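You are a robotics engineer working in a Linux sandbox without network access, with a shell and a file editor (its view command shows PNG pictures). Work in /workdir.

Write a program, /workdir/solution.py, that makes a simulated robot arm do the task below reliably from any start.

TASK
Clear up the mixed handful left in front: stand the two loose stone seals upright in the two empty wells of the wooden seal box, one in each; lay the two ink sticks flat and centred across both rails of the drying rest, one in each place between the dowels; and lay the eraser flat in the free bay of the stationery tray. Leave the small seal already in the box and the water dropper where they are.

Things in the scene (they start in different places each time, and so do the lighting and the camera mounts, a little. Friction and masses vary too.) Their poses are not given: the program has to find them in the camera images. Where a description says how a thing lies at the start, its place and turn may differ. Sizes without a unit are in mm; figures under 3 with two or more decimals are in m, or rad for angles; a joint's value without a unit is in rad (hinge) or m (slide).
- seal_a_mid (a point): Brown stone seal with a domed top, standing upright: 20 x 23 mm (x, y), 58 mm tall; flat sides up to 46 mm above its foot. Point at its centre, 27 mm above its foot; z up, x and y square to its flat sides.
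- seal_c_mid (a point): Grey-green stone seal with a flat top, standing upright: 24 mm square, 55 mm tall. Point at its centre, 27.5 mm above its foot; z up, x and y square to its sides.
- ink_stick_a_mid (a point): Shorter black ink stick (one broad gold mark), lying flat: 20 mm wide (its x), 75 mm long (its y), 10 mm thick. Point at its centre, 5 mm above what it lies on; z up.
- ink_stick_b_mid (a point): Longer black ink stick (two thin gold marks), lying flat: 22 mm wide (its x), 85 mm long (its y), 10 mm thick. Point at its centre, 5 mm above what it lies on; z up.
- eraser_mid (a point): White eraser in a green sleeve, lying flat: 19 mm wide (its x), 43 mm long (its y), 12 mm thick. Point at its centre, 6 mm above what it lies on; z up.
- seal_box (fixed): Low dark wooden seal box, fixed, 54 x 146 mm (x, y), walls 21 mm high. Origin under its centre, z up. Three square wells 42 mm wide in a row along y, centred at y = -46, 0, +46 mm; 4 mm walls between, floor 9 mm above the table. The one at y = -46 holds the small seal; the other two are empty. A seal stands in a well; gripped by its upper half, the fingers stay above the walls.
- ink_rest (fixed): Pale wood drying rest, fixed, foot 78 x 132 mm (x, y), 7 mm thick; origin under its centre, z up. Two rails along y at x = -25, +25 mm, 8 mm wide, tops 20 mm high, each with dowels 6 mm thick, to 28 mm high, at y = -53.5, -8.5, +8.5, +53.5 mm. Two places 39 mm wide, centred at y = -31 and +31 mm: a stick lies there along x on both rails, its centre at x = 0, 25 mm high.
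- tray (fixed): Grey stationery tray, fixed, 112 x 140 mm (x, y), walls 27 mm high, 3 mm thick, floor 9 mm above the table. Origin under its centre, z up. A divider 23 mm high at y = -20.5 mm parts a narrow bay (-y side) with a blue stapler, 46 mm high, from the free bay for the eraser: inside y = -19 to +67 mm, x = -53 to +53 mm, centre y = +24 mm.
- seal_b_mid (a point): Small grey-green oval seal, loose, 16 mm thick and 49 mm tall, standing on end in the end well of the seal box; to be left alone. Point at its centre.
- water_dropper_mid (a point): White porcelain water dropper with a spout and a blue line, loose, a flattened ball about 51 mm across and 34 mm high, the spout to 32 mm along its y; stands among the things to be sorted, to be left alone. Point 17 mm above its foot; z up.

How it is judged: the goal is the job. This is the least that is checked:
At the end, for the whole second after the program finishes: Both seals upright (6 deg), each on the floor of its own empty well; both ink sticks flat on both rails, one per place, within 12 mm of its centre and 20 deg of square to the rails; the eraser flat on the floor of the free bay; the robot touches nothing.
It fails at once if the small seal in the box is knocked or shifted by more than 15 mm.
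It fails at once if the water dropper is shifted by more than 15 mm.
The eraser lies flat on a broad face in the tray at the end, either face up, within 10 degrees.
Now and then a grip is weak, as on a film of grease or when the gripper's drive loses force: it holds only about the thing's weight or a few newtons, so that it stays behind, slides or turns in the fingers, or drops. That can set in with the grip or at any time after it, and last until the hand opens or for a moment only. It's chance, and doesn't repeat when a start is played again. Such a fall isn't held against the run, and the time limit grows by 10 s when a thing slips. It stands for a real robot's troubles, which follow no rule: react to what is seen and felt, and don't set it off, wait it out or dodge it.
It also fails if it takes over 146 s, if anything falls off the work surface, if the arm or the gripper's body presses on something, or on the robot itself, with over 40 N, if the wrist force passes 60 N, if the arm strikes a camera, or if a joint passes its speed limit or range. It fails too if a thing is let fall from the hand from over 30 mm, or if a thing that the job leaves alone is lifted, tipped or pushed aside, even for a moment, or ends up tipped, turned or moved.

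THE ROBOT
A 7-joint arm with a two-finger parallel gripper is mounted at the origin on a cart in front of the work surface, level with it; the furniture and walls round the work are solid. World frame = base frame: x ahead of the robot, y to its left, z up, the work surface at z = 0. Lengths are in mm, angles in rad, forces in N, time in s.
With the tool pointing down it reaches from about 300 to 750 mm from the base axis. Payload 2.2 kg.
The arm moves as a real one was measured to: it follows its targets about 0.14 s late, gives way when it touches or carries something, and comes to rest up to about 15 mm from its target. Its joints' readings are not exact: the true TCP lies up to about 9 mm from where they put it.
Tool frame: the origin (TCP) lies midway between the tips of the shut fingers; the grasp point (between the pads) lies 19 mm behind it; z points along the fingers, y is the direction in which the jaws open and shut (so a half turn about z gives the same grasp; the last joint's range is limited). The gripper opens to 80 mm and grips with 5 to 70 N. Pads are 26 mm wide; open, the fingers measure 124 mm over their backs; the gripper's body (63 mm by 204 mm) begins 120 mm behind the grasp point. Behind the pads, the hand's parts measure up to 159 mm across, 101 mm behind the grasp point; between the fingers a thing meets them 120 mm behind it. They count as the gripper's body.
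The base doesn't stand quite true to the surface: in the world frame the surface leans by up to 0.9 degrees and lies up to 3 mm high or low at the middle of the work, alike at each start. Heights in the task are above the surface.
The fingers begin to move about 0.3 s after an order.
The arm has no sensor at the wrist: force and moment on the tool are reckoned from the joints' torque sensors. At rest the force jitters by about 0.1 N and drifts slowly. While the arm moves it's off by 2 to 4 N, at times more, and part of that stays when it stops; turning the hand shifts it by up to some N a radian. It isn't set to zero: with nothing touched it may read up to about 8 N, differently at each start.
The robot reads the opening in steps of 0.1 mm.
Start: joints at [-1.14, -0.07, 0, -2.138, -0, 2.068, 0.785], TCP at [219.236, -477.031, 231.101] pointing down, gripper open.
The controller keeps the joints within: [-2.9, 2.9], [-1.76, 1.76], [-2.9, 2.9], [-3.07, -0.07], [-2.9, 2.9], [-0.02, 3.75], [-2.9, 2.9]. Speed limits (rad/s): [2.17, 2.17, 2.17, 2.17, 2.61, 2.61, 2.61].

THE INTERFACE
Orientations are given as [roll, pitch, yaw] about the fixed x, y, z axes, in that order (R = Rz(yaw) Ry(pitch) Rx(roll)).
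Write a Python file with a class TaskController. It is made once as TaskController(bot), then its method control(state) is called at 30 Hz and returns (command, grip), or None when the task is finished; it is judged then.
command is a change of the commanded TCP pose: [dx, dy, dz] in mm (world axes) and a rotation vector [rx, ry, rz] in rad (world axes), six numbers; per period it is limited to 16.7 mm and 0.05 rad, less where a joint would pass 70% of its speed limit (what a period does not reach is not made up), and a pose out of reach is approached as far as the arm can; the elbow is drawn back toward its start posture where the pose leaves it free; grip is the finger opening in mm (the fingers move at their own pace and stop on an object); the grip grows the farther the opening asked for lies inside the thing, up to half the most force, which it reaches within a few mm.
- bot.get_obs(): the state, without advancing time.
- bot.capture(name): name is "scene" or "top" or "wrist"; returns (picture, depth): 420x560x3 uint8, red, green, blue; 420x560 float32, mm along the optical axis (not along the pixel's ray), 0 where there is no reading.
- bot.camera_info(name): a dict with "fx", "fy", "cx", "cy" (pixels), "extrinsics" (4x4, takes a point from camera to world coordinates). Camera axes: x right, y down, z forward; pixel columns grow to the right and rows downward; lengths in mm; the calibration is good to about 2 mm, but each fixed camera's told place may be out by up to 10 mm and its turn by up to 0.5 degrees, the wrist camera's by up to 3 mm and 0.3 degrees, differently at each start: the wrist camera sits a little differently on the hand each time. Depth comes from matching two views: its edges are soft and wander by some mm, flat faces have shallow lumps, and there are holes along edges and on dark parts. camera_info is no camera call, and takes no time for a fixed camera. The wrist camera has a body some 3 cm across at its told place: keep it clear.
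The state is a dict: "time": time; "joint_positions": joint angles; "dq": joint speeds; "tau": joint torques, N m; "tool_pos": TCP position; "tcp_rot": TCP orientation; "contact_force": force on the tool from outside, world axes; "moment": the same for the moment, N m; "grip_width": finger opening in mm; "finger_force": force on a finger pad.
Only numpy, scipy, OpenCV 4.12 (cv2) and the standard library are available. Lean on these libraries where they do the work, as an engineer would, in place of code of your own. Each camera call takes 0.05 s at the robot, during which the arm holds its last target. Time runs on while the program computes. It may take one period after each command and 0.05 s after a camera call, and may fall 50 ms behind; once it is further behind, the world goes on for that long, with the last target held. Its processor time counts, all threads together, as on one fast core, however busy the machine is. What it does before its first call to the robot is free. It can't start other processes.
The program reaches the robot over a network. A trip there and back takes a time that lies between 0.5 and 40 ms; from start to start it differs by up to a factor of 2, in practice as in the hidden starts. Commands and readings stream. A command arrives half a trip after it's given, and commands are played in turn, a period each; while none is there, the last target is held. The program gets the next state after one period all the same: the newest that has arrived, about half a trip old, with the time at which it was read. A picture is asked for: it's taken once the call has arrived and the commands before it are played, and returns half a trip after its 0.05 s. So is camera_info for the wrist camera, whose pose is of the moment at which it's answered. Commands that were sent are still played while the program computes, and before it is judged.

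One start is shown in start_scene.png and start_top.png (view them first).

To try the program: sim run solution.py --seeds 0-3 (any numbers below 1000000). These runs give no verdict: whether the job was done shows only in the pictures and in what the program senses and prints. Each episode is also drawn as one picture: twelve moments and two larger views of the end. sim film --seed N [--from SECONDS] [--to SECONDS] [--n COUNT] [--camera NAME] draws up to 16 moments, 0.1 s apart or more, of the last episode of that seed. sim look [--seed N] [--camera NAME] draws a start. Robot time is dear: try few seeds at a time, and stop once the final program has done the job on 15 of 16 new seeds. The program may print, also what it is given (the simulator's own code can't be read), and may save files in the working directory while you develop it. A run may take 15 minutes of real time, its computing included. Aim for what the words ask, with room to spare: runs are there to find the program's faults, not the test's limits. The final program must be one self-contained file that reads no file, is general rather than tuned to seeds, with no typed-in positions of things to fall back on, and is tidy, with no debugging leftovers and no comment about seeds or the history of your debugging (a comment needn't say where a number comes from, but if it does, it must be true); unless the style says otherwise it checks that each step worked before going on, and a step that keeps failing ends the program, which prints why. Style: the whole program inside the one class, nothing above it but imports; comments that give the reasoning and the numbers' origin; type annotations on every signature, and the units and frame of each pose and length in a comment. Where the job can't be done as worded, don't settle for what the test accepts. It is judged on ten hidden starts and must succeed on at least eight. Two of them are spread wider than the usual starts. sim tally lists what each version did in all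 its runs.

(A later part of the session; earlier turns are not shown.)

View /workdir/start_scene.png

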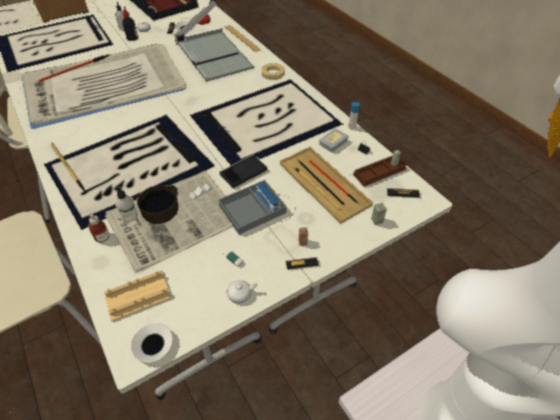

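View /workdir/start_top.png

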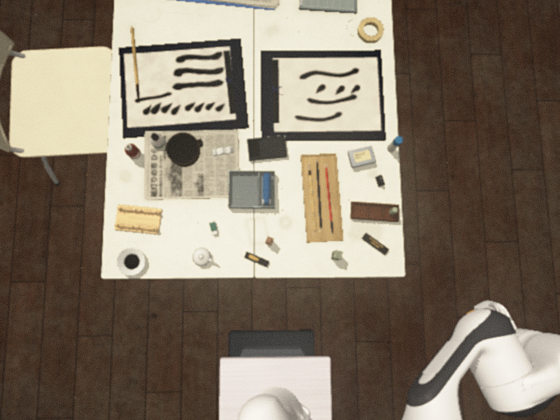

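```bash
cd /workdir; cat > solution.py <<'E'
from collections import deque
from dataclasses import dataclass, field
from typing import Any, Generator, Optional, Sequence

import cv2
import numpy as np
from scipy import ndimage
from scipy.optimize import least_squares, linear_sum_assignment
from scipy.spatial.transform import Rotation


class TaskController:
    """Puts two seals, two ink sticks and an eraser away, guided by the wrist camera.

    The table is surveyed once. Then each thing is looked at from close by, gripped, checked in
    the hand, carried, set down and checked where it lies. Every pick and every put is aimed
    from a picture taken just above it, so the error of the joints' readings cancels. A thing
    that is lost, or lies badly, is searched for and picked up again.

    Lengths are in mm, angles in rad, times in s, forces in N. Frames:
      world  the robot's base frame, as the joints' readings give it;
      table  world x and y, with z the height above the surface seen in the latest picture;
      hand   origin at the TCP, z up the fingers, x toward the camera, y along the jaws' travel.
    A "pose" is [x, y, z, yaw, pitch]: the TCP in the world frame, and the hand frame's turn
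    Rz(yaw) Ry(pitch). The jaws thus always travel level, and pitch 0 points straight down.
    """

    Steps = Generator[None, None, Any]  # a routine that yields once per control period

    PERIOD = 1 / 30
    # Servo. Joint friction leaves the arm some 5 mm off its target; these gains brought that
    # down to about 1 mm in trials, while twice the proportional gain made the arm ring.
    GAIN_I = 4.0  # 1/s
    GAIN_P = 0.6
    TRIM_LIMIT = np.array([14.0, 14.0, 14.0, 0.05, 0.05, 0.05])  # world; about 10 N in contact
    TOUCH = 5.0  # force that counts as contact: above the 2 to 4 N error of a moving arm
    TRAVEL_Z = 100.0  # table; fingertips well over the tallest thing (a seal in its well, 67)
    # World poses. From this height the camera sees the table from its near edge out to the
    # limit of reach, and the three views overlap by half.
    SURVEY = [(515.0, y, 350.0, 0.0, 0.0) for y in (-220.0, 50.0, 300.0)]
    # The height map covers all of the table that is within reach.
    MAP_CORNER = np.array([300.0, -560.0])  # table x, y
    MAP_SHAPE = (260, 590)
    CELL = 2.0
    ATTEMPTS = 5  # per thing
    # The arm's kinematics (Franka's modified DH table: a, d, alpha), flange to TCP included.
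    LINKS = [(0, 333, 0), (0, 0, -np.pi / 2), (0, 316, np.pi / 2), (82.5, 0, np.pi / 2),
             (-82.5, 384, -np.pi / 2), (0, 0, np.pi / 2), (88, 312.3, np.pi / 2)]
    JOINT_MIN = np.array([-2.9, -1.76, -2.9, -3.07, -2.9, -0.02, -2.9])
    JOINT_MAX = np.array([2.9, 1.76, 2.9, -0.07, 2.9, 3.75, 2.9])

    class Failure(Exception):
        """The job cannot go on."""

    class Retry(Exception):
        """This attempt went wrong, and the hand is empty."""

    @dataclass(eq=False)
    class Fixture:
        name: str
        size: tuple[float, float]  # footprint, own x and y
        blocks: list[tuple[float, ...]]  # own frame: centre x, y, size x, y, top; later ones win
        places: list[float]  # own y of each place to fill (own x is 0), in filling order
        floor: float  # table z on which a thing comes to lie
        turn: float  # hand yaw, from the fixture's, that leaves the fingers room
        pose: np.ndarray = field(default_factory=lambda: np.zeros(3))  # table x, y, yaw

    @dataclass(eq=False)
    class Thing:
        name: str
        colour: str
        size: np.ndarray  # along its own x, y, z
        home: "TaskController.Fixture"
        dome: float = 0.0  # how much of its height is a dome
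        centre: np.ndarray = field(default_factory=lambda: np.zeros(3))  # table frame
        axes: np.ndarray = field(default_factory=lambda: np.eye(3))  # own frame to table frame
        place: Optional[float] = None  # the place of its fixture that it fills

    @dataclass
    class Hold:
        thing: "TaskController.Thing"
        axes: np.ndarray  # thing to hand frame, when the hand's pitch is -pitch and it is level
        centre: np.ndarray  # hand frame
        pitch: float  # how far it is turned in the hand, about the hand's y

    @dataclass
    class View:
        points: np.ndarray  # table frame, without the hand and what it holds
        colours: np.ndarray  # of the points, as shares of the table's white
        gripped: np.ndarray  # hand frame, the points between the fingers

    # ------------------------------------------------------------------ set-up and servo

    def __init__(self, bot: Any) -> None:
        self.bot = bot
        # Sizes are the task's; those of the small seal and the stapler are rough, read off
        # height maps. The middle well comes first, so no seal is carried past a placed one.
        box = self.Fixture("seal box", (54, 146), [
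            (0, 0, 54, 146, 21), *[(0, y, 42, 42, 9) for y in (-46, 0, 46)],
            (0, -46, 18, 18, 56)], [0.0, 46.0], 9.0, np.pi / 2)
        rest = self.Fixture("drying rest", (78, 132), [
            (0, 0, 78, 132, 7), *[(x, 0, 8, 128, 20) for x in (-25, 25)],
            *[(x, y, 6, 6, 28) for x in (-25, 25) for y in (-53.5, -8.5, 8.5, 53.5)]],
            [-31.0, 31.0], 20.0, 0.0)
        tray = self.Fixture("tray", (112, 140), [
            (0, 0, 112, 140, 27), (0, 0, 106, 134, 9), (0, -20.5, 106, 3, 23),
            (0, -44, 94, 22, 42)], [24.0], 9.0, 0.0)
        self.fixtures = [box, rest, tray]
        self.reliefs = {f.name: self._relief(f) for f in self.fixtures}
        # The seals go first: they are the only things tall enough to hinder the others' grips.
        self.things = [
            self.Thing("grey-green seal", "grey", np.array([24.0, 24.0, 55.0]), box),
            self.Thing("brown seal", "brown", np.array([20.0, 23.0, 58.0]), box, dome=12.0),
            self.Thing("long ink stick", "black", np.array([22.0, 85.0, 10.0]), rest),
            self.Thing("short ink stick", "black", np.array([20.0, 75.0, 10.0]), rest),
            self.Thing("eraser", "green", np.array([19.0, 43.0, 12.0]), tray)]
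        self.cells = self.MAP_CORNER + self.CELL * (np.moveaxis(np.indices(self.MAP_SHAPE), 0, 2) + 0.5)
        self.clutter = np.zeros(self.MAP_SHAPE, np.float32)  # heights, less things and fixtures
        self.off_table = np.zeros(self.MAP_SHAPE, bool)
        self.surface = np.zeros(3)  # world z of the table = surface . (x, y, 1)
        self.camera_shift = 0.0  # hand y; the error in the wrist camera's told place
        self.hold: Optional[TaskController.Hold] = None
        self.grip = 80.0

        self.state = bot.get_obs()
        self.start_joints = np.array(self.state["joint_positions"])
        self.pose = np.array([*self.state["tool_pos"], self.state["tcp_rot"][2], 0.0])  # wanted
        self.recent = deque([self.pose.copy()] * 10, maxlen=10)
        self.sent = (self.pose[:3].copy(), Rotation.from_euler("xyz", self.state["tcp_rot"]))
        self.trim = np.zeros(6)  # world; the servo's integral term
        self.integrating = True
        self.job = self._job()

    def control(self, state: dict) -> Optional[tuple[np.ndarray, float]]:
        self.state = state
        try:
            next(self.job)
        except StopIteration:
            return None
        return self._servo(), self.grip

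    def _servo(self) -> np.ndarray:
        """The command (world frame) that makes the arm follow self.pose in spite of friction."""
        self.recent.append(self.pose.copy())
        recent = np.array(self.recent)
        error = self._error(recent[:-2].mean(axis=0))  # the arm is due there now, 0.2 s late
        # In a fast move the error is mostly lag, which must not be trimmed out.
        speed = self._distance(recent[-1] - recent[0]) / (9 * self.PERIOD)
        error /= 1 + (speed / 120) ** 2
        if self.integrating:
            self.trim = np.clip(self.trim + self.GAIN_I * self.PERIOD * error,
                                -self.TRIM_LIMIT, self.TRIM_LIMIT)
        offset = self.trim + self.GAIN_P * np.clip(error, -self.TRIM_LIMIT, self.TRIM_LIMIT)
        position = self.pose[:3] + offset[:3]
        rotation = Rotation.from_rotvec(offset[3:]) * self._tool_rotation(self.pose)
        command = np.r_[position - self.sent[0], (rotation * self.sent[1].inv()).as_rotvec()]
        # Stay inside the controller's limits per period, for it drops whatever is beyond them.
        command /= max(1.0, np.linalg.norm(command[:3]) / 16.5, np.linalg.norm(command[3:]) / 0.049)
        self.sent = (self.sent[0] + command[:3], Rotation.from_rotvec(command[3:]) * self.sent[1])
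        return command

    def _error(self, pose: np.ndarray) -> np.ndarray:
        """Shift and rotation vector (world frame) from the arm's reading to the pose."""
        read = Rotation.from_euler("xyz", self.state["tcp_rot"])
        return np.r_[pose[:3] - self.state["tool_pos"], (self._tool_rotation(pose) * read.inv()).as_rotvec()]

    @staticmethod
    def _tool_rotation(pose: np.ndarray) -> Rotation:
        return Rotation.from_euler("xyz", [np.pi, pose[4], pose[3]])

    @staticmethod
    def _turn(yaw: float, pitch: float = 0.0) -> np.ndarray:
        """Rz(yaw) Ry(pitch)."""
        return Rotation.from_euler("yz", [pitch, yaw]).as_matrix()

    @staticmethod
    def _distance(change: np.ndarray) -> float:
        """Size of a change of pose, in mm; a radian counts as 250 mm."""
        return float(np.linalg.norm(change * [1, 1, 1, 250, 250]))

    def _pose_at(self, point: Sequence[float], yaw: float, pitch: float = 0.0) -> np.ndarray:
        """The pose that has the TCP at a point of the table frame."""
        x, y, height = point
        return np.array([x, y, height + self.surface @ (x, y, 1), yaw, pitch])

    def _tip_height(self) -> float:
        """Table z of the wanted TCP."""
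        return float(self.pose[2] - self.surface @ (*self.pose[:2], 1))

    def _reachable(self, poses: Sequence[np.ndarray]) -> bool:
        """Whether the arm can pass through the poses, from where it is, inside its joint range."""
        joints, last = np.array(self.state["joint_positions"]), self.pose
        for pose in poses:
            for step in np.linspace(last, pose, 2 + int(self._distance(pose - last) / 25))[1:]:
                frame, origins, axes = np.eye(4), [], []
                for (a, d, alpha), angle in zip(self.LINKS, joints):
                    c, s, ca, sa = np.cos(angle), np.sin(angle), np.cos(alpha), np.sin(alpha)
                    frame = frame @ [[c, -s, 0, a], [s * ca, c * ca, -sa, -d * sa],
                                     [s * sa, c * sa, ca, d * ca], [0, 0, 0, 1]]
                    origins.append(frame[:3, 3])
                    axes.append(frame[:3, 2])
                jacobian = np.vstack([np.cross(axes, frame[:3, 3] - np.array(origins)).T, np.array(axes).T])
                tool = Rotation.from_matrix(frame[:3, :3] @ self._turn(-np.pi / 4))
                error = np.r_[step[:3] - frame[:3, 3], (self._tool_rotation(step) * tool.inv()).as_rotvec()]
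                inverse = np.linalg.pinv(jacobian)
                # Like the controller, draw the elbow back toward its start posture.
                drift = 0.2 * (self.start_joints - joints)
                joints = joints + drift + inverse @ (error - jacobian @ drift)
                if np.any(joints < self.JOINT_MIN + 0.1) or np.any(joints > self.JOINT_MAX - 0.1):
                    return False
            last = pose
        return True

    # ------------------------------------------------------------------ motion

    def _tick(self) -> Steps:
        """Lets one period pass. Fingers that have run shut have lost what they held."""
        yield
        if self.hold and self.state["grip_width"] < 4:
            self.hold = None
            raise self.Retry("it slipped out of the fingers")

    def _wait(self, seconds: float) -> Steps:
        for _ in range(round(seconds / self.PERIOD)):
            yield from self._tick()

    @staticmethod
    def _curve(start: np.ndarray, via: np.ndarray, end: np.ndarray, share: Any) -> np.ndarray:
        """Point on a quadratic Bezier curve, in the frame of its three points."""
        return (1 - share) ** 2 * start + 2 * share * (1 - share) * via + share ** 2 * end

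    def _move(self, goal: Sequence[float], speed: float, via: Optional[np.ndarray] = None) -> Steps:
        """Smooth move to a pose, at a top speed in mm/s, bent toward the pose via."""
        start, goal = self.pose.copy(), np.array(goal, float)
        via = (start + goal) / 2 if via is None else via
        path = self._curve(start, via, goal, np.linspace(0, 1, 21)[:, None])
        along = np.cumsum([0.0] + [self._distance(d) for d in np.diff(path, axis=0)])
        # This S-curve peaks at 1.5 times its mean speed, and accelerates at 6 length / time^2;
        # turning is kept to 1.35 rad/s, inside the 0.05 rad allowed per period.
        duration = max(1.5 * along[-1] / speed, np.sqrt(6 * along[-1] / 1100),
                       1.5 * np.linalg.norm(goal[3:] - start[3:]) / 1.35)
        self.integrating = True
        for t in np.linspace(0, 1, 2 + int(duration / self.PERIOD))[1:]:
            share = np.interp(t * t * (3 - 2 * t) * along[-1], along, np.linspace(0, 1, 21))
            self.pose = self._curve(start, via, goal, share)
            yield from self._tick()

    def _settle(self, tolerance: float) -> Steps:
        """Waits until the arm is at rest, within the tolerance (mm) of its pose if it can be."""
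        yield from self._wait(0.25)
        for _ in range(40):
            if (np.linalg.norm(self._error(self.pose)[:3]) < tolerance
                    and np.abs(self.state["dq"]).max() < 0.04):
                return
            yield from self._tick()

    def _rise(self, height: float, speed: float = 250.0) -> Steps:
        """Straight up until the TCP is at least at this table z."""
        if height > self._tip_height() + 1:
            yield from self._move(self.pose + [0, 0, height - self._tip_height(), 0, 0], speed)

    def _travel(self, goal: np.ndarray) -> Steps:
        """Empty-handed move, over everything, to a pose at or above the travel height."""
        yield from self._rise(self.TRAVEL_Z - 15)
        yield from self._move(goal, 450)
        yield from self._settle(8)

    def _descend(self, goal: np.ndarray) -> Steps:
        """Goes down to a pose and stops early on contact. Returns the mm it stayed above it."""
        start, forces = self.pose.copy(), deque(maxlen=3)
        length = max(np.linalg.norm(goal[:3] - start[:3]), 1e-3)
        zero, gone, speed, waited = self.state["contact_force"][2], 0.0, 0.0, 0.0
        self.integrating = True
        while waited < 0.8:
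            # Slow near the end, so that the servo has caught up and a touch is soft.
            speed = min(speed + 300 * self.PERIOD, 80, 18 + 3 * (length - gone))
            gone = min(length, gone + speed * self.PERIOD)
            self.pose = start + (goal - start) * gone / length
            yield from self._tick()
            forces.append(self.state["contact_force"][2] - zero)
            error = self._error(goal)
            # Far from the end only a real obstacle can be met, and the arm's error is larger.
            if min(forces) > (self.TOUCH if error[2] > -4 else 1.6 * self.TOUCH):
                self.pose[2] = self.state["tool_pos"][2]
                self.trim[2] += 0.6 * self.TOUCH  # takes most of the pressure off, at 0.7 N/mm
                self.recent.extend([self.pose.copy()] * 10)
                break
            if gone == length:
                waited += self.PERIOD
                if error[2] > -0.7 and np.linalg.norm(error[:2]) < 1.5:
                    break
        self.integrating = False  # it must not wind up against whatever is touched down there
        return float(self.state["tool_pos"][2] - goal[2])

    def _fingers(self, opening: float) -> Steps:
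        """Orders an opening (mm) and waits until the fingers have stopped."""
        self.grip = opening
        yield from self._wait(0.45)  # they start 0.3 s late, and the network adds to that
        widths = deque(maxlen=4)
        for _ in range(45):
            widths.append(self.state["grip_width"])
            if len(widths) == 4 and np.ptp(widths) < 0.5:
                return
            yield from self._tick()

    # ------------------------------------------------------------------ pictures and maps

    def _look(self) -> View:
        """Takes a wrist picture, finds the table's surface in it and returns its points."""
        picture, depth = self.bot.capture("wrist")
        info, state = self.bot.camera_info("wrist"), self.bot.get_obs()
        # Small holes (edges, black parts) take their nearest reading; then smooth the noise.
        gap, nearest = ndimage.distance_transform_edt(depth == 0, return_indices=True)
        depth = cv2.medianBlur(depth[tuple(nearest)], 5)
        rows, columns = np.indices(depth.shape, np.float32)
        rays = np.dstack([(columns - info["cx"]) / info["fx"], (rows - info["cy"]) / info["fy"],
                          np.ones_like(depth)])
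        to_world = Rotation.from_euler("xyz", state["tcp_rot"]).as_matrix() * [1, -1, -1]
        camera = np.asarray(info["extrinsics"])
        world = ((rays * depth[..., None]).reshape(-1, 3) @ camera[:3, :3].T
                 + camera[:3, 3] - self.camera_shift * to_world[:, 1])
        hand = (world - state["tool_pos"]) @ to_world
        valid = gap.ravel() < 6

        # The hand's own pixels, and a rim of mixed readings round them, are not the scene.
        across, half = np.abs(hand[:, 1]), state["grip_width"] / 2
        own = (hand[:, 2] > -5) & (np.abs(hand[:, 0]) < 18) & (across < half + 45) & (across > half - 5)
        between = np.zeros_like(own)
        if self.hold:
            between = (across < half + 4) & (np.abs(hand[:, 0]) < 60) & (hand[:, 2] > -self._overhang() - 12)
        own = cv2.dilate((own | between).reshape(depth.shape).astype(np.uint8), np.ones((11, 11))).ravel() > 0
        scene = valid & ~own & (np.abs(world[:, 2]) < 120)
        points, colours = world[scene], picture.reshape(-1, 3)[scene]

        # The table is the lowest large plane: points on paper or things are dropped sooner than
        # those below the fit.
        sample = np.flatnonzero((np.abs(points[:, 2]) < 18) & (points[:, 0] > self.MAP_CORNER[0]))[::23]
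        if len(sample) < 200:
            raise self.Failure("the wrist camera does not see the table")
        design, z = np.c_[points[sample, :2], np.ones(len(sample))], points[sample, 2]
        inliers = np.ones(len(sample), bool)
        for above in (4, 2.5, 1.5, 1, 0.8, 0.8, 0.8):
            self.surface = np.linalg.lstsq(design[inliers], z[inliers], rcond=None)[0]
            height = z - design @ self.surface
            inliers = (height < above) & (height > -2.5 * above)
        points[:, 2] -= points[:, :2] @ self.surface[:2] + self.surface[2]
        white = np.percentile(colours[sample[inliers]], 75, axis=0)
        if not self.hold:
            between = valid & (hand[:, 2] > 10) & (hand[:, 2] < 60) & (np.abs(hand[:, 0]) < 7)
        return self.View(points, colours / white, hand[valid & between])

    def _calibrate(self, view: View) -> None:
        """Corrects the camera's place: the open fingers' inner faces lie evenly about hand y = 0."""
        y = view.gripped[:, 1]
        half = self.state["grip_width"] / 2
        sides = [y[np.abs(y - face) < 6] for face in (-half, half)]
        if min(map(len, sides)) > 50:
            self.camera_shift += float(np.median(sides[0]) + np.median(sides[1])) / 2

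    def _cell(self, xy: np.ndarray) -> tuple[np.ndarray, np.ndarray]:
        """Map indices of table points; those outside the map go to its border."""
        index = np.floor((xy[..., :2] - self.MAP_CORNER) / self.CELL).astype(int)
        index = np.clip(index, 0, np.array(self.MAP_SHAPE) - 1)
        return index[..., 0], index[..., 1]

    def _height_map(self, points: np.ndarray) -> np.ndarray:
        """Greatest table z in each cell; -99 where nothing was seen."""
        heights = np.full(self.MAP_SHAPE, -99, np.float32)
        np.maximum.at(heights, self._cell(points), points[:, 2].astype(np.float32))
        return np.where(heights > -99, heights, cv2.morphologyEx(heights, cv2.MORPH_CLOSE, np.ones((3, 3))))

    def _grown(self, image: np.ndarray, radius: float) -> np.ndarray:
        """A map in which everything is wider by the radius (mm)."""
        size = 2 * round(radius / self.CELL) + 1
        return cv2.dilate(image, cv2.getStructuringElement(cv2.MORPH_ELLIPSE, (size, size)))

    def _survey(self) -> Steps:
        """Looks over the whole table; each strip is taken from the view most nearly above it."""
        views = []
        self.grip = 80.0
        for pose in sorted(self.SURVEY, key=lambda p: p[1] * -np.sign(self.pose[1])):
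            yield from self._travel(np.array(pose))
            views.append((pose[1], self._look()))
        return self._merge(views)

    def _merge(self, views: list[tuple[float, View]]) -> View:
        """One view from several, each given with the world y it was taken from."""
        seen = [self._height_map(view.points) > -99 for _, view in views]
        best = np.argmin([np.where(s, np.abs(self.cells[..., 1] - y), 1e9)
                          for (y, _), s in zip(views, seen)], axis=0)
        keep = [best[self._cell(view.points)] == i for i, (_, view) in enumerate(views)]
        return self.View(np.vstack([v.points[k] for (_, v), k in zip(views, keep)]),
                         np.vstack([v.colours[k] for (_, v), k in zip(views, keep)]), views[0][1].gripped)

    # ------------------------------------------------------------------ fixtures

    @staticmethod
    def _relief(fixture: Fixture) -> tuple[np.ndarray, np.ndarray]:
        """A fixture's heights at 1 mm per cell, own origin at (110, 110): sharp, and as seen."""
        x, y = np.indices((221, 221)) - 110
        relief = np.zeros(x.shape, np.float32)
        for cx, cy, sx, sy, top in fixture.blocks:
            cover = np.clip(sx / 2 - np.abs(x - cx) + 0.5, 0, 1) * np.clip(sy / 2 - np.abs(y - cy) + 0.5, 0, 1)
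            relief += cover * (top - relief)
        return relief, cv2.GaussianBlur(relief, (0, 0), 2.0)

    @staticmethod
    def _local(xy: np.ndarray, pose: np.ndarray) -> np.ndarray:
        """Table x, y in the frame of a fixture at a pose (table x, y, yaw)."""
        c, s = np.cos(pose[2]), np.sin(pose[2])
        return (xy[..., :2] - pose[:2]) @ [[c, -s], [s, c]]

    def _relief_at(self, relief: np.ndarray, xy: np.ndarray, pose: np.ndarray) -> np.ndarray:
        """Heights at table x, y of a relief that stands at a pose (table x, y, yaw)."""
        return ndimage.map_coordinates(relief, np.moveaxis(self._local(xy, pose) + 110, -1, 0), order=1)

    def _find_fixture(self, fixture: Fixture, heights: np.ndarray) -> None:
        """Matches the fixture's relief to the height map, at every place and turn."""
        coarse = cv2.resize(np.clip(heights, 0, 70), None, fx=0.5, fy=0.5, interpolation=cv2.INTER_AREA)
        relief = cv2.GaussianBlur(self.reliefs[fixture.name][0], (0, 0), 3.0)
        step = 2 * self.CELL
        grid = (np.moveaxis(np.indices((51, 51)), 0, 2) - 25) * step
        coarse = cv2.copyMakeBorder(coarse, 25, 25, 25, 25, cv2.BORDER_CONSTANT)
        best = np.inf
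        for yaw in np.radians(np.arange(-180, 180, 6)):
            pose = np.array([0, 0, yaw])
            template = self._relief_at(relief, grid, pose)
            mask = np.all(np.abs(self._local(grid, pose)) < np.array(fixture.size) / 2 + 8, axis=2)
            # Sum of squared differences under the mask, as a share of the relief's own.
            misfit = (cv2.matchTemplate(coarse ** 2, mask.astype(np.float32), cv2.TM_CCORR)
                      - 2 * cv2.matchTemplate(coarse, template, cv2.TM_CCORR)) / np.sum(template ** 2) + 1
            if misfit.min() < best:
                best = misfit.min()
                index = np.array(np.unravel_index(misfit.argmin(), misfit.shape))
                fixture.pose = np.r_[self.MAP_CORNER + (index + 0.5) * step, yaw]
        if best > 0.25:
            raise self.Failure(f"the {fixture.name} was not found")

    def _refit_fixture(self, fixture: Fixture, view: View) -> None:
        """Refines the fixture's pose on the part of it that the view shows."""
        near = np.all(np.abs(self._local(view.points, fixture.pose)) < np.array(fixture.size) / 2 + 10, axis=1)
        points = view.points[near & (view.points[:, 2] < 30)]
        for thing in self.things:
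            if thing.place is not None:
                points = points[~self._covers(thing, points, 6)]
        if len(points) < 300:
            return
        points = points[::1 + len(points) // 3000]
        relief, known = self.reliefs[fixture.name][1], fixture.pose

        def misfit(change: np.ndarray) -> np.ndarray:  # table x, y, yaw (as mm at 60 mm), z
            pose = known + change[:3] / [1, 1, 60]
            # The last terms hold on to the known pose wherever the view leaves it open.
            return np.r_[points[:, 2] - change[3] - self._relief_at(relief, points, pose), 0.5 * change]

        change = least_squares(misfit, np.full(4, 0.1), loss="soft_l1", f_scale=1.5, max_nfev=20,
                               x_scale=5.0, xtol=1e-3, ftol=1e-4).x
        fixture.pose = known + change[:3] / [1, 1, 60]

    def _place_point(self, fixture: Fixture, place: float) -> np.ndarray:
        """Table x, y of one of a fixture's places."""
        return fixture.pose[:2] + self._turn(fixture.pose[2])[:2, 1] * place

    def _obstacles(self, but: Optional[Thing] = None, margin: float = 0.0) -> np.ndarray:
        """Height map of all that is known but one thing, widened by a margin (mm)."""
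        heights = np.zeros(self.MAP_SHAPE, np.float32)
        for fixture in self.fixtures:
            window = self._window(fixture.pose, 100)
            relief = self._relief_at(self.reliefs[fixture.name][0], self.cells[window], fixture.pose)
            heights[window] = np.maximum(heights[window], relief)
        for thing in self.things:
            if thing is not but:
                window = self._window(thing.centre, 50)
                top = thing.centre[2] + np.abs(thing.axes[2]) @ thing.size / 2
                heights[window] = np.maximum(heights[window], top * self._covers(thing, self.cells[window], 1))
        # The clutter is known only from the survey, a few mm less exactly than the rest.
        return np.maximum(self._grown(heights, margin), self._grown(self.clutter, 1.5 * margin))

    def _window(self, xy: np.ndarray, radius: float) -> tuple[slice, slice]:
        """The map's cells within a radius (mm) of table x, y, as a square."""
        low, high = self._cell(xy[:2] - radius), self._cell(xy[:2] + radius)
        return slice(low[0], high[0] + 1), slice(low[1], high[1] + 1)

    # ------------------------------------------------------------------ loose things

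    @staticmethod
    def _covers(thing: Thing, xy: np.ndarray, margin: float) -> np.ndarray:
        """Which table x, y lie under the thing, or within the margin (mm) of its outline."""
        flat = thing.axes[:2, np.argmin(np.abs(thing.axes[2]))]
        frame = np.array([flat, [-flat[1], flat[0]]]) / np.linalg.norm(flat)
        half = np.abs(frame @ thing.axes[:2]) @ thing.size / 2
        return np.all(np.abs((xy[..., :2] - thing.centre[:2]) @ frame.T) < half + margin, axis=-1)

    @staticmethod
    def _gap(thing: Thing, points: np.ndarray) -> np.ndarray:
        """Signed distance to the thing's surface of points in its own frame."""
        beyond = np.abs(points + [0, 0, thing.dome / 2]) - (thing.size - [0, 0, thing.dome]) / 2
        gap = np.linalg.norm(np.maximum(beyond, 0), axis=1) + np.minimum(beyond.max(axis=1), 0)
        if thing.dome:  # as the depth camera shows it: a ball that nearly spans the shoulders
            shoulder = thing.size[2] / 2 - thing.dome
            gap = np.minimum(gap, np.linalg.norm(points - [0, 0, shoulder], axis=1) - 9.0)
        return gap

    @staticmethod
    def _has_colour(thing: Thing, colours: np.ndarray) -> bool:
        """Whether colours (shares of white) suit the thing, in the light or in the arm's shadow."""
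        redness = colours[:, 0] / (colours[:, 1] + 0.01)
        brightness = colours.max(axis=1)
        if thing.colour == "black":
            return np.percentile(brightness, 25) < 0.4 and 0.85 < np.median(redness) < 1.2
        if thing.colour == "green":
            return np.percentile(redness, 25) < 0.87 and np.median(brightness) > 0.13
        if thing.colour == "brown":
            return np.median(redness) > 1.12
        return 0.86 < np.median(redness) <= 1.12 and 0.12 < np.median(brightness) < 0.85

    def _blobs(self, view: View, ground: np.ndarray) -> list[View]:
        """The thing-sized heaps of points that rise above the height map ground."""
        cells = self._cell(view.points)
        raised = (view.points[:, 2] > ground[cells] + 4.5) & (view.points[:, 2] < 100)
        mask = np.zeros(self.MAP_SHAPE, np.uint8)
        mask[cells[0][raised], cells[1][raised]] = 1
        mask = cv2.morphologyEx(mask, cv2.MORPH_CLOSE, np.ones((2, 2)), anchor=(0, 0)) | mask
        mask = cv2.morphologyEx(mask, cv2.MORPH_OPEN, np.ones((3, 3)))
        count, labels, stats, _ = cv2.connectedComponentsWithStats(mask)
        points, colours, labels = view.points[raised], view.colours[raised], labels[cells][raised]
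        return [self.View(points[labels == i], colours[labels == i], view.gripped) for i in range(1, count)
                if 200 < stats[i, cv2.CC_STAT_AREA] * self.CELL ** 2 < 3200
                and np.count_nonzero(labels == i) > 40]

    def _fit(self, thing: Thing, blob: View, ground: np.ndarray,
             as_at_start: bool) -> tuple[float, np.ndarray, np.ndarray]:
        """Fits the thing to a blob. Returns the misfit (mm), its centre and axes (table frame)."""
        if not self._has_colour(thing, blob.colours):
            return np.inf, thing.centre, thing.axes
        points = blob.points[::1 + len(blob.points) // 400]
        top = np.percentile(points[:, 2], 90)
        support = ground[self._cell(points)].max()
        # The upper part gives the outline; lower down the readings smear onto the table.
        upper = blob.points[blob.points[:, 2] > top - 0.5 * min(thing.size[2], top)]
        middle, sides, angle = cv2.minAreaRect(upper[:, :2].astype(np.float32))
        quarters = [self._turn(k * np.pi / 2) for k in range(4)]
        starts = quarters[:2]
        if not as_at_start:  # also on each side, and a domed seal with its dome either way
            starts = starts + [q @ self._turn(0, np.pi / 2) @ spin
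                               for q in quarters[:4 if thing.dome else 2] for spin in quarters[:2]]
        best = (np.inf, thing.centre, thing.axes)
        for start in starts:
            extent = np.abs(start) @ thing.size
            unlike = np.abs(extent[:2] - sides).sum()
            if unlike > (22 if as_at_start else 45) or extent[2] > top + 12:
                continue
            axes = self._turn(np.radians(angle)) @ start
            centre = np.array([*middle, top - extent[2] / 2])

            def misfit(change: np.ndarray) -> np.ndarray:  # table frame: shift, rotation vector
                turned = Rotation.from_rotvec(change[3:]).as_matrix() @ axes
                lowest = centre[2] + change[2] - np.abs(turned[2]) @ thing.size / 2
                # It neither floats nor sinks into the table, and is level unless seen not to be.
                return np.r_[self._gap(thing, (points - centre - change[:3]) @ turned),
                             np.full(20, lowest - np.clip(lowest, 0, support)), 25 * change[3:5]]

            fit = least_squares(misfit, np.zeros(6), loss="soft_l1", x_scale=[1, 1, 1, 0.03, 0.03, 0.03],
                                max_nfev=15, ftol=1e-3)
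            axes = Rotation.from_rotvec(fit.x[3:]).as_matrix() @ axes
            extent = np.abs(self._turn(-np.radians(angle)) @ axes) @ thing.size
            # A small blob lies on a large model too, so the outlines must agree as well.
            cost = np.sqrt(2 * fit.cost / len(points)) + 0.08 * np.abs(extent[:2] - sides).sum()
            if cost < best[0]:
                best = (cost, centre + fit.x[:3], axes)
        return best

    def _take_stock(self, view: View) -> None:
        """Finds the fixtures and the things in the first survey, and maps what else is there."""
        heights = self._height_map(view.points)
        taken = np.zeros(self.MAP_SHAPE, bool)
        for fixture in self.fixtures:
            self._find_fixture(fixture, heights)
            self._refit_fixture(fixture, view)
            taken |= np.all(np.abs(self._local(self.cells, fixture.pose)) < np.array(fixture.size) / 2 + 8, axis=2)
        blobs = self._blobs(view, 200.0 * taken)
        fits = [[self._fit(thing, blob, np.zeros(self.MAP_SHAPE), True) for blob in blobs] for thing in self.things]
        costs = np.array([[min(fit[0], 99) for fit in row] for row in fits])
        chosen = dict(zip(*linear_sum_assignment(costs)))
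        for i, thing in enumerate(self.things):
            if i not in chosen or costs[i, chosen[i]] > 4.5:
                raise self.Failure(f"the {thing.name} was not found")
            _, thing.centre, thing.axes = fits[i][chosen[i]]
            own = np.zeros(self.MAP_SHAPE, np.uint8)
            own[self._cell(blobs[chosen[i]].points)] = 1
            taken |= self._grown(own, 6) > 0
        # Paper and stains are no obstacles; neither is the seam, which is no edge of the table.
        self.clutter = cv2.medianBlur(np.where(taken | (heights < 4), 0, heights).astype(np.float32), 3)
        self.off_table = ndimage.binary_opening(np.pad(heights < -15, 4, "edge"), np.ones((7, 7)))[4:-4, 4:-4]

    def _spot(self, thing: Thing, view: View, radius: float) -> bool:
        """Updates the thing's pose if the view shows it within a radius (mm) of where it was."""
        ground = self._obstacles(thing, 4)
        box = self.fixtures[0]
        ground[np.linalg.norm(self.cells - self._place_point(box, -46), axis=2) < 22] = 70  # the small seal
        fits = [self._fit(thing, blob, ground, False) for blob in self._blobs(view, ground)
                if np.linalg.norm(blob.points[:, :2].mean(axis=0) - thing.centre[:2]) < radius]
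        best = min(fits, key=lambda fit: fit[0], default=(np.inf,))
        if best[0] > 4.5:
            return False
        _, thing.centre, thing.axes = best
        return True

    def _inspect(self, thing: Thing, yaw: float) -> Steps:
        """Looks down on the thing, from a hand at this yaw, and returns whether it is there."""
        for _ in range(2):
            # The camera sits 85 mm ahead of the TCP; from there the fingers hide nothing.
            aim = thing.centre[:2].copy()
            yield from self._travel(self._pose_at([*(aim - 65 * self._turn(yaw)[:2, 0]), self.TRAVEL_Z], yaw))
            view = self._look()
            for fixture in self.fixtures:
                if np.linalg.norm(fixture.pose[:2] - aim) < 90:
                    self._refit_fixture(fixture, view)
            if not self._spot(thing, view, 200):
                return False
            if np.linalg.norm(thing.centre[:2] - aim) < 35:
                break
        return True

    def _search(self, thing: Thing) -> Steps:
        """Finds a lost thing: first round where it was last known, then all over the table."""
        self.grip = 50.0
        if not (yield from self._inspect(thing, self._nearest_yaw(self.pose[3], thing.centre))):
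            if not self._spot(thing, (yield from self._survey()), np.inf):
                raise self.Failure(f"the {thing.name} is lost")

    # ------------------------------------------------------------------ picking

    def _nearest_yaw(self, yaw: float, xy: np.ndarray) -> float:
        """Of the yaws that give the same grip at table x, y, the one that best suits the last joint."""
        # Joint 7 is at mid-range when the yaw is 0.785 more than the bearing from the base; a
        # little less keeps the camera on the far side, where it does not face the robot.
        middle = np.arctan2(xy[1], xy[0]) + 0.35
        return float(middle + (yaw - middle + np.pi / 2) % np.pi - np.pi / 2)

    def _finger_room(self, obstacles: np.ndarray, tip: np.ndarray, yaw: float, pitch: float,
                     opening: float) -> float:
        """Least distance (mm) from the obstacles to the hand, its TCP at a table point."""
        window = self._window(tip, 200 if pitch else 90)
        solid = obstacles[window] > max(tip[2] - 3, 3)
        if not solid.any():
            return np.inf
        x, y, z = ((np.c_[self.cells[window][solid], obstacles[window][solid]] - tip) @ self._turn(yaw, pitch)).T
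        # Measured in the wrist pictures: a finger thickens from about 4 mm at its tip to 40 mm.
        back = opening / 2 + np.clip(4 + 0.46 * z, 4, 40)
        room = np.hypot(np.maximum(np.abs(x) - 13, 0), np.maximum(np.abs(y) - back, 0))
        # The body, and the camera at its side, matter when the hand is tilted.
        body = np.linalg.norm(np.maximum([np.abs(x - 36) - 68, np.abs(y) - 102, 120 - z], 0), axis=0)
        return float(min(room.min(), body.min()))

    def _plan_grip(self, thing: Thing) -> tuple[np.ndarray, float, float]:
        """The upright grip with most room: TCP (table frame), yaw and opening."""
        obstacles = self._obstacles(thing)
        height = np.abs(thing.axes[2]) @ thing.size
        standing = height > 40
        # A seal is held by its upper half, above its centre of mass; flat things as low as the
        # fingertips can go without scraping.
        tip = thing.centre + ([0, 0, 2.0] if standing else [0, 0, 2.0 - thing.size[np.argmax(np.abs(thing.axes[2]))] / 2])
        tip[2] = max(tip[2], 2.0)
        options = []
        for axis in np.argsort(np.abs(thing.axes[2]))[:2]:
            if thing.size[axis] > 30:
                continue
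            jaws = thing.axes[:, axis]
            yaw = self._nearest_yaw(np.arctan2(jaws[1], jaws[0]) - np.pi / 2, tip)
            width = np.abs(self._turn(yaw)[:, 1] @ thing.axes) @ thing.size
            for shift in (0,) if standing else (0, -6, 6, -12, 12):
                point = tip + shift * self._turn(yaw)[:, 0]
                for spare in (10, 7, 4):  # on each side of the thing
                    room = self._finger_room(obstacles, point, yaw, 0.0, width + 2 * spare)
                    score = min(room - 2, spare) - 0.25 * abs(shift) - 0.5 * abs(yaw - self.pose[3])
                    options.append((score, point, yaw, width + 2 * spare))
        return max(options, key=lambda option: option[0])[1:]

    def _overhang(self) -> float:
        """How far (mm) the held thing reaches beyond the fingertips."""
        axes = self._turn(0, self.hold.pitch) @ self.hold.axes
        return float(max(0.0, np.abs(axes[2]) @ self.hold.thing.size / 2 - self.hold.centre[2]))

    def _grasp(self, thing: Thing, tip: np.ndarray, yaw: float, pitch: float, opening: float) -> Steps:
        """Grips the thing with the TCP at a table point and lifts it clear."""
        self.grip = opening
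        top = thing.centre[2] + np.abs(thing.axes[2]) @ thing.size / 2
        above = self._pose_at([*tip[:2], max(top + 15, self._tallest(thing, tip[None], 45) + 10)], yaw, pitch)
        yield from self._move(above, 300, via=np.r_[above[:2], self.pose[2], above[3:]])
        yield from self._settle(3)
        if (yield from self._descend(self._pose_at(tip, yaw, pitch))) > 6:
            raise self.Retry("the fingers met something on the way down")
        yield from self._fingers(0.0)
        if self.state["grip_width"] < 4:
            raise self.Retry("the fingers closed on nothing")

        # The jaws square the thing up about the hand's x and z, which leaves only its pitch.
        to_hand = self._turn(yaw, pitch).T
        axes = to_hand @ thing.axes
        across = int(np.argmax(np.abs(axes[1])))
        upward = 2 if across != 2 else 0
        up = axes[:, upward] if thing.size[2] > 40 or axes[2, upward] > 0 else -axes[:, upward]
        level = np.eye(3) if across == 1 else self._turn(np.pi / 2)
        reached = self.state["tool_pos"] - [0, 0, self.surface @ (*tip[:2], 1)]
        self.hold = self.Hold(thing, level, to_hand @ (thing.centre - reached) * [1, 0, 1],
                              float(np.arctan2(up[0], up[2])))
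        yield from self._rise(self._tallest(thing, tip[None], 50) + self._overhang() + 30, 150)
        yield from self._settle(8)

    def _check_hold(self, view: View) -> None:
        """Measures how the thing sits between the fingers now: it may have slid or turned."""
        hold = self.hold
        points = view.gripped[np.abs(view.gripped[:, 1]) < self.state["grip_width"] / 2 - 4]
        if len(points) < 60:
            return
        points = points[::1 + len(points) // 400] * [1, 0, 1]
        known = np.array([hold.centre[0], hold.centre[2], hold.pitch])

        def misfit(guess: np.ndarray) -> np.ndarray:  # hand x and z of its centre, its pitch
            own = (points - [guess[0], 0, guess[1]]) @ self._turn(0, guess[2]) @ hold.axes
            return np.r_[self._gap(hold.thing, own), (guess - known) * [0.7, 0.7, 20]]

        fits = [least_squares(misfit, known + [0, 0, turn], loss="soft_l1", x_scale=[1, 1, 0.03],
                              max_nfev=20, ftol=1e-3) for turn in (0, -0.6, 0.6)]
        x, z, hold.pitch = min(fits, key=lambda fit: fit.cost).x
        hold.centre = np.array([x, 0, z])

    # ------------------------------------------------------------------ carrying and putting

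    def _tallest(self, but: Thing, path: np.ndarray, radius: float) -> float:
        """Greatest table z of anything but one thing within a radius (mm) of a path's x, y."""
        near = np.ones(self.MAP_SHAPE, np.uint8)
        near[self._cell(path)] = 0
        near = cv2.distanceTransform(near, cv2.DIST_L2, 5) * self.CELL < radius
        return float(self._obstacles(but)[near].max())

    def _carry(self, xy: np.ndarray, yaw: float) -> Steps:
        """Carries the held thing to hover over table x, y: low, and over bare table if possible."""
        thing, start = self.hold.thing, self.pose[:2].copy()
        radius = max(thing.size[:2]) / 2 + 22
        # What is carried may fall, so keep off the table's edge and away from tall, loose things.
        obstacles = self._obstacles(thing)
        risk = (1.0 + 3 * self._grown((obstacles > 4).astype(np.uint8), 24)
                + 12 * self._grown((obstacles > 29).astype(np.uint8), 44)
                + 25 * self._grown(self.off_table.astype(np.uint8), 50))
        risk = cv2.blur(risk, (15, 15))
        vias = (start + xy) / 2 + 30.0 * (np.indices((15, 15)).reshape(2, -1).T - 7)
        paths = self._curve(start, vias[:, None], xy, np.linspace(0, 1, 60)[:, None])
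        costs = np.sum(risk[self._cell(paths[:, 1:])] * np.linalg.norm(np.diff(paths, axis=1), axis=2), axis=1)
        best = int(np.argmin(costs))
        height = self._tallest(thing, paths[best], radius) + self._overhang() + 20
        yield from self._rise(height, 150)
        goal = self._pose_at([*xy, max(height, self._tip_height() - 15)], yaw, self.pose[4])
        via = np.r_[vias[best], (self.pose[2:] + goal[2:]) / 2]
        try:
            yield from self._move(goal, 300, via)
            yield from self._settle(4)
        finally:
            thing.centre = np.array([*self.state["tool_pos"][:2], 0.0])

    def _level_pose(self, xy: np.ndarray, bottom: float, yaw: float) -> np.ndarray:
        """The pose that has the held thing level, its underside's centre at table x, y, bottom."""
        hold = self.hold
        pitch = -hold.pitch if abs(hold.pitch) > 0.06 else 0.0  # less is noise, and harmless
        centre = np.array([*xy, bottom + hold.thing.size[2] / 2])
        return self._pose_at(centre - self._turn(yaw, pitch) @ hold.centre, yaw, pitch)

    def _set_down(self, xy: np.ndarray, floor: float, yaw: float) -> Steps:
        """Lowers the held thing, level, onto table z floor at table x, y, and lets go of it."""
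        thing = self.hold.thing
        thing.centre = np.array([*xy, floor + thing.size[2] / 2])
        goal = self._level_pose(xy, floor - 0.5, yaw)
        clear = self._level_pose(xy, max(floor + 22, self._tallest(thing, xy[None], 20) + 10), yaw)
        yield from self._move(clear, 150, via=np.r_[clear[:2], max(self.pose[2], clear[2]), clear[3:]])
        yield from self._settle(2)
        short = yield from self._descend(goal)
        if short > 7:  # it stands on a wall or a dowel, or has slid down in the fingers
            yield from self._move(clear + [0, 0, short, 0, 0], 100)
            yield from self._settle(4)
            return False
        self.hold = None
        yield from self._fingers(self.state["grip_width"] + 14)
        # Back off along the fingers, slowly while they are still beside the thing.
        yield from self._move(self.pose + np.r_[self._turn(*self.pose[3:])[:, 2] * (thing.size[2] / 2 + 15), 0, 0], 110)
        return True

    def _put_away(self, thing: Thing) -> Steps:
        """Takes the held thing to the next free place of its fixture and leaves it there."""
        fixture = thing.home
        place = next(p for p in fixture.places if all(t.home is not fixture or t.place != p for t in self.things))
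        xy = self._place_point(fixture, place)
        yield from self._carry(xy, self._nearest_yaw(fixture.pose[2] + fixture.turn, xy))
        for _ in range(3):
            view = self._look()
            self._check_hold(view)
            self._refit_fixture(fixture, view)
            yaw = self.pose[3] + (fixture.pose[2] + fixture.turn - self.pose[3] + np.pi / 2) % np.pi - np.pi / 2
            if (yield from self._set_down(self._place_point(fixture, place), fixture.floor, yaw)):
                return
        raise self.Failure(f"the {thing.name} does not go down into the {fixture.name}")

    def _filled_place(self, thing: Thing) -> Optional[float]:
        """The place in which the thing lies properly, going by its last seen pose."""
        fixture = thing.home
        x, y = self._local(thing.centre, fixture.pose)
        place = min(fixture.places, key=lambda p: abs(p - y))
        level = (abs(thing.axes[2, 2]) > np.cos(np.radians(8))
                 and abs(thing.centre[2] - thing.size[2] / 2 - fixture.floor) < 3.5)
        if thing.colour == "black":  # tighter than the 12 mm and 20 degrees that are asked for
            along = abs(thing.axes[:, 1] @ self._turn(fixture.pose[2])[:, 0])
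            inside = np.hypot(x, y - place) < 8 and along > np.cos(np.radians(13))
        else:  # its height shows that it is on the floor, so anywhere between the walls will do
            inside = max(abs(x), abs(y - place)) < (40 if thing.colour == "green" else 13)
        return place if level and inside else None

    # ------------------------------------------------------------------ the job

    def _tidy(self, thing: Thing) -> Steps:
        """Works on one thing until it is seen to lie in its place."""
        lost = False
        for _ in range(self.ATTEMPTS):
            try:
                if lost:
                    yield from self._search(thing)
                lost = True
                _, yaw, self.grip = self._plan_grip(thing)
                if not (yield from self._inspect(thing, yaw)):
                    raise self.Retry("it is not where it was seen")
                thing.place = self._filled_place(thing)
                if thing.place is not None:
                    return
                tip, turned, opening = self._plan_grip(thing)
                # Keep the hand's half turn as it was for the picture.
                yaw += (turned - yaw + np.pi / 2) % np.pi - np.pi / 2
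                yield from self._grasp(thing, tip, yaw, 0.0, opening)
                self._check_hold(self._look())
                yield from self._put_away(thing)
                if not (yield from self._inspect(thing, self.pose[3])):
                    raise self.Retry("it is not where it was put")
                thing.place = self._filled_place(thing)
                if thing.place is not None:
                    return
                lost = False
                raise self.Retry("it does not lie properly")
            except self.Retry as trouble:
                print(f"{self.state['time']:.1f} s, {thing.name}: {trouble}")
        raise self.Failure(f"the {thing.name} was not put away in {self.ATTEMPTS} attempts")

    def _job(self) -> Steps:
        try:
            view = yield from self._survey()
            self._calibrate(view)
            self._take_stock(view)
            for thing in self.things:
                yield from self._tidy(thing)
            print(f"{self.state['time']:.1f} s, done: all five things were seen in their places")
        except self.Failure as reason:
            print(f"{self.state['time']:.1f} s, stopped: {reason}")
E
cat > dev/off.py <<'E'
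import sys,pickle,glob,time,numpy as np,cv2
sys.path.insert(0,'/workdir')
from solution import TaskController as T
np.set_printoptions(precision=1,suppress=True,linewidth=200)
class Bot:
    def set(s,c): s.c=c
    def capture(s,n): return s.c[1],s.c[2]
    def camera_info(s,n): return s.c[3]
    def get_obs(s): return s.c[4]
class D(T):
    def _fit(s,t,b,g,a):
        r=super()._fit(t,b,g,a)
        if r[0]<9: print('     fit',t.name,round(r[0],2),r[1],'tilt',np.degrees(np.arccos(abs(r[2][2,2]))).round(1),'yaw',round(np.degrees(np.arctan2(r[2][1,0],r[2][0,0]))%180))
        return r
if __name__=='__main__':
  for f in sorted(glob.glob('dev/data/q_*')):
    caps,log=pickle.load(open(f,'rb'));b=Bot();b.set(caps[1]);c=D(b);vs=[];print(f)
    t=time.process_time()
    for k in caps[2:5]: b.set(k);vs.append((k[4]['tool_pos'][1],c._look()))
    t1=time.process_time();v=c._merge(vs);c._calibrate(v);c._take_stock(v);print('time',(t1-t)/3,time.process_time()-t1,'shift',c.camera_shift)
    for fx in c.fixtures: print(fx.name,fx.pose*[1,1,57.3])
    for k in caps[5:6]:
        b.set(k);v=c._look();print(' close',k[4]['tool_pos'])
        for fx in c.fixtures: c._refit_fixture(fx,v);print('  ',fx.name,fx.pose*[1,1,57.3])
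        t=time.process_time()
        for th in c.things: c._spot(th,v,30)
        print(time.process_time()-t)
E
OMP_NUM_THREADS=1 python3 dev/off.py
```

```text
dev/data/q_1371.pkl
     fit grey-green seal 1.89 [496.1 290.3  27.8] tilt 1.8 yaw 32
     fit brown seal 1.76 [498.1 -55.2  26.5] tilt 5.4 yaw 108
     fit long ink stick 1.96 [443.5 178.    4.3] tilt 0.0 yaw 60
     fit long ink stick 0.97 [440.4 -57.4   5.2] tilt 0.8 yaw 10
     fit short ink stick 1.07 [442.5 179.4   4.4] tilt 0.2 yaw 58
     fit short ink stick 2.19 [440.7 -58.    5.3] tilt 1.0 yaw 9
     fit eraser 0.93 [ 414.9 -185.4    6.1] tilt 2.6 yaw 67
time 0.039184833333333335 0.43320915000000015 shift -0.577411731972731
seal box [585.8 301.6 -12. ]
drying rest [650.7  90.  167.6]
tray [ 502.3 -310.2  -11.8]
 close [534.1 120.4  81. ]
   seal box [583.5 305.9 -12.1]
   drying rest [650.6  93.2 167.5]
   tray [ 502.3 -310.2  -11.8]
     fit grey-green seal 3.68 [494.5 293.8  27.9] tilt 0.4 yaw 126
     fit brown seal 1.85 [496.6 -49.9  29.4] tilt 3.4 yaw 98
     fit long ink stick 1.32 [441.5 -55.    5.3] tilt 0.6 yaw 10
0.17667955999999996
dev/data/q_15886.pkl
     fit grey-green seal 2.09 [491.6 193.9  28.2] tilt 3.0 yaw 60
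     fit brown seal 1.79 [539.4  46.   27.1] tilt 3.7 yaw 168
     fit long ink stick 1.77 [433.4  95.5   4.7] tilt 0.2 yaw 50
     fit long ink stick 0.83 [495.1 -32.8   5.3] tilt 0.5 yaw 40
     fit short ink stick 0.95 [429.  100.    4.9] tilt 0.1 yaw 50
     fit short ink stick 2.06 [494.8 -31.8   5.5] tilt 2.0 yaw 40
     fit eraser 1.26 [ 426.2 -165.2    6.3] tilt 4.3 yaw 172
time 0.02578650666666671 0.402058939 shift -1.1504396979612075
seal box [ 590.  -306.7  -16.8]
drying rest [ 658.1  102.1 -173.9]
tray [594.3 301.9 -12.2]
 close [534.1 120.4  81. ]
   seal box [ 590.  -306.7  -16.8]
   drying rest [ 658.1  104.7 -173.8]
   tray [592.8 306.4 -12.1]
     fit brown seal 1.85 [540.5  48.4  27.9] tilt 2.8 yaw 171
     fit long ink stick 1.13 [495.2 -28.2   5.3] tilt 0.3 yaw 41
     fit short ink stick 2.01 [428.4 103.9   5. ] tilt 0.4 yaw 53
0.1912110199999999
dev/data/q_33817.pkl
     fit grey-green seal 1.63 [484.2 298.4  27.5] tilt 2.3 yaw 118
     fit brown seal 1.79 [521.9 123.8  26.4] tilt 6.3 yaw 40
     fit long ink stick 0.91 [ 436.1 -186.4    5.4] tilt 0.9 yaw 15
     fit long ink stick 1.67 [528.7 -53.7   4.9] tilt 0.3 yaw 137
     fit short ink stick 1.66 [ 436.3 -185.9    5.5] tilt 1.5 yaw 15
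     fit short ink stick 0.95 [533.1 -50.1   5. ] tilt 1.1 yaw 137
     fit eraser 0.95 [469.9  50.5   6.3] tilt 1.9 yaw 21
time 0.023910046666666702 0.41994527999999987 shift -0.3593478741359739
seal box [609.4 314.1 -12.1]
drying rest [653.9  78.  168.9]
tray [ 590.9 -309.7   -0.5]
 close [504.2 210.7  81.6]
   seal box [607.  316.  -12.2]
   drying rest [653.9  78.5 169.5]
   tray [ 590.9 -309.7   -0.5]
     fit grey-green seal 3.36 [481.9 300.7  27.5] tilt 0.7 yaw 120
     fit brown seal 1.51 [523.  126.3  27.7] tilt 2.3 yaw 127
     fit eraser 0.92 [472.5  55.3   6.5] tilt 0.6 yaw 21
0.21415666999999994
dev/data/q_4192.pkl
     fit grey-green seal 1.71 [599.4 -37.8  27.9] tilt 3.0 yaw 61
     fit brown seal 1.43 [514.8 168.3  27. ] tilt 1.1 yaw 47
     fit long ink stick 1.02 [ 437.1 -297.9    5.3] tilt 1.4 yaw 119
     fit long ink stick 1.86 [426.7 221.4   4.6] tilt 0.7 yaw 0
     fit short ink stick 1.7 [ 439.2 -296.6    5.4] tilt 1.4 yaw 120
     fit short ink stick 1.18 [427.1 228.7   4.7] tilt 1.2 yaw 0
     fit eraser 1.15 [503.7 -56.3   6.4] tilt 2.8 yaw 118
time 0.026106956666666587 0.41315840000000037 shift 1.716826993114804
seal box [645.8  78.2  12. ]
drying rest [ 577.3 -318.3   -4.9]
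tray [594.  338.1   0.2]
 close [449.6 130.   81.1]
   seal box [645.1  79.   14.1]
   drying rest [ 577.3 -318.3   -4.9]
   tray [589.  339.4   0.2]
     fit grey-green seal 3.1 [598.5 -32.8  27.7] tilt 1.3 yaw 65
     fit brown seal 1.46 [512.8 171.4  28. ] tilt 5.2 yaw 36
     fit short ink stick 0.73 [422.6 228.7   4.9] tilt 0.0 yaw 2
     fit eraser 0.8 [504.4 -52.9   6.5] tilt 1.5 yaw 121
0.21961594999999967
dev/data/q_6267.pkl
     fit grey-green seal 1.76 [516.7 260.1  27.5] tilt 2.0 yaw 13
     fit brown seal 1.77 [459.4  41.1  26.5] tilt 4.9 yaw 177
     fit long ink stick 1.24 [466.4 166.7   5.7] tilt 1.4 yaw 114
     fit long ink stick 1.88 [ 447.5 -107.1    4.7] tilt 0.3 yaw 5
     fit long ink stick 4.72 [735.  255.8  20. ] tilt 73.7 yaw 148
     fit short ink stick 2.46 [467.7 167.    5.9] tilt 2.3 yaw 114
     fit short ink stick 1.12 [447.2 -98.6   4.8] tilt 0.4 yaw 6
     fit short ink stick 3.98 [735.1 259.5  20.4] tilt 72.2 yaw 154
     fit eraser 1.05 [ 532.3 -297.2    6.8] tilt 2.1 yaw 113
time 0.025745766666666725 0.4699203700000001 shift -1.0669694691391882
seal box [ 617.4 -314.1   -5.9]
drying rest [553.5 402.5 167.5]
tray [638.6  73.9  -6.3]
 close [521.6 -30.   78.1]
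   seal box [ 618.5 -308.8   -8.4]
   drying rest [553.5 402.5 167.5]
   tray [637.2  79.4  -6.5]
     fit long ink stick 1.12 [463.6 170.4   5.3] tilt 0.3 yaw 113
0.06239492000000002
dev/data/q_9165.pkl
     fit grey-green seal 2.01 [478.1  24.5  27.5] tilt 0.9 yaw 74
     fit brown seal 2.28 [459.2 207.9  27. ] tilt 7.7 yaw 131
     fit long ink stick 1.73 [ 445.8 -282.8    4.8] tilt 0.5 yaw 135
     fit long ink stick 0.88 [536.7 -38.2   5.2] tilt 0.3 yaw 116
     fit short ink stick 0.82 [ 442.8 -285.9    4.9] tilt 0.9 yaw 137
     fit short ink stick 1.9 [537.8 -37.4   5.3] tilt 0.2 yaw 117
     fit eraser 0.89 [471.7 133.    6.2] tilt 1.7 yaw 76
time 0.023756486666666632 0.39218100999999983 shift -0.2997810587601535
seal box [638.2  78.1   0.9]
drying rest [ 541.6 -314.8  168.6]
tray [582.1 298.2   0.1]
 close [533.6 171.   81.3]
   seal box [638.2  79.6   1.7]
   drying rest [ 541.6 -314.8  168.6]
   tray [578.3 303.9   0.1]
     fit grey-green seal 2.81 [479.8  28.   27.7] tilt 0.7 yaw 71
     fit brown seal 4.26 [452.5 211.7  30.7] tilt 16.6 yaw 82
     fit long ink stick 0.97 [538.5 -34.9   5.3] tilt 0.8 yaw 118
0.1651850589999997
```

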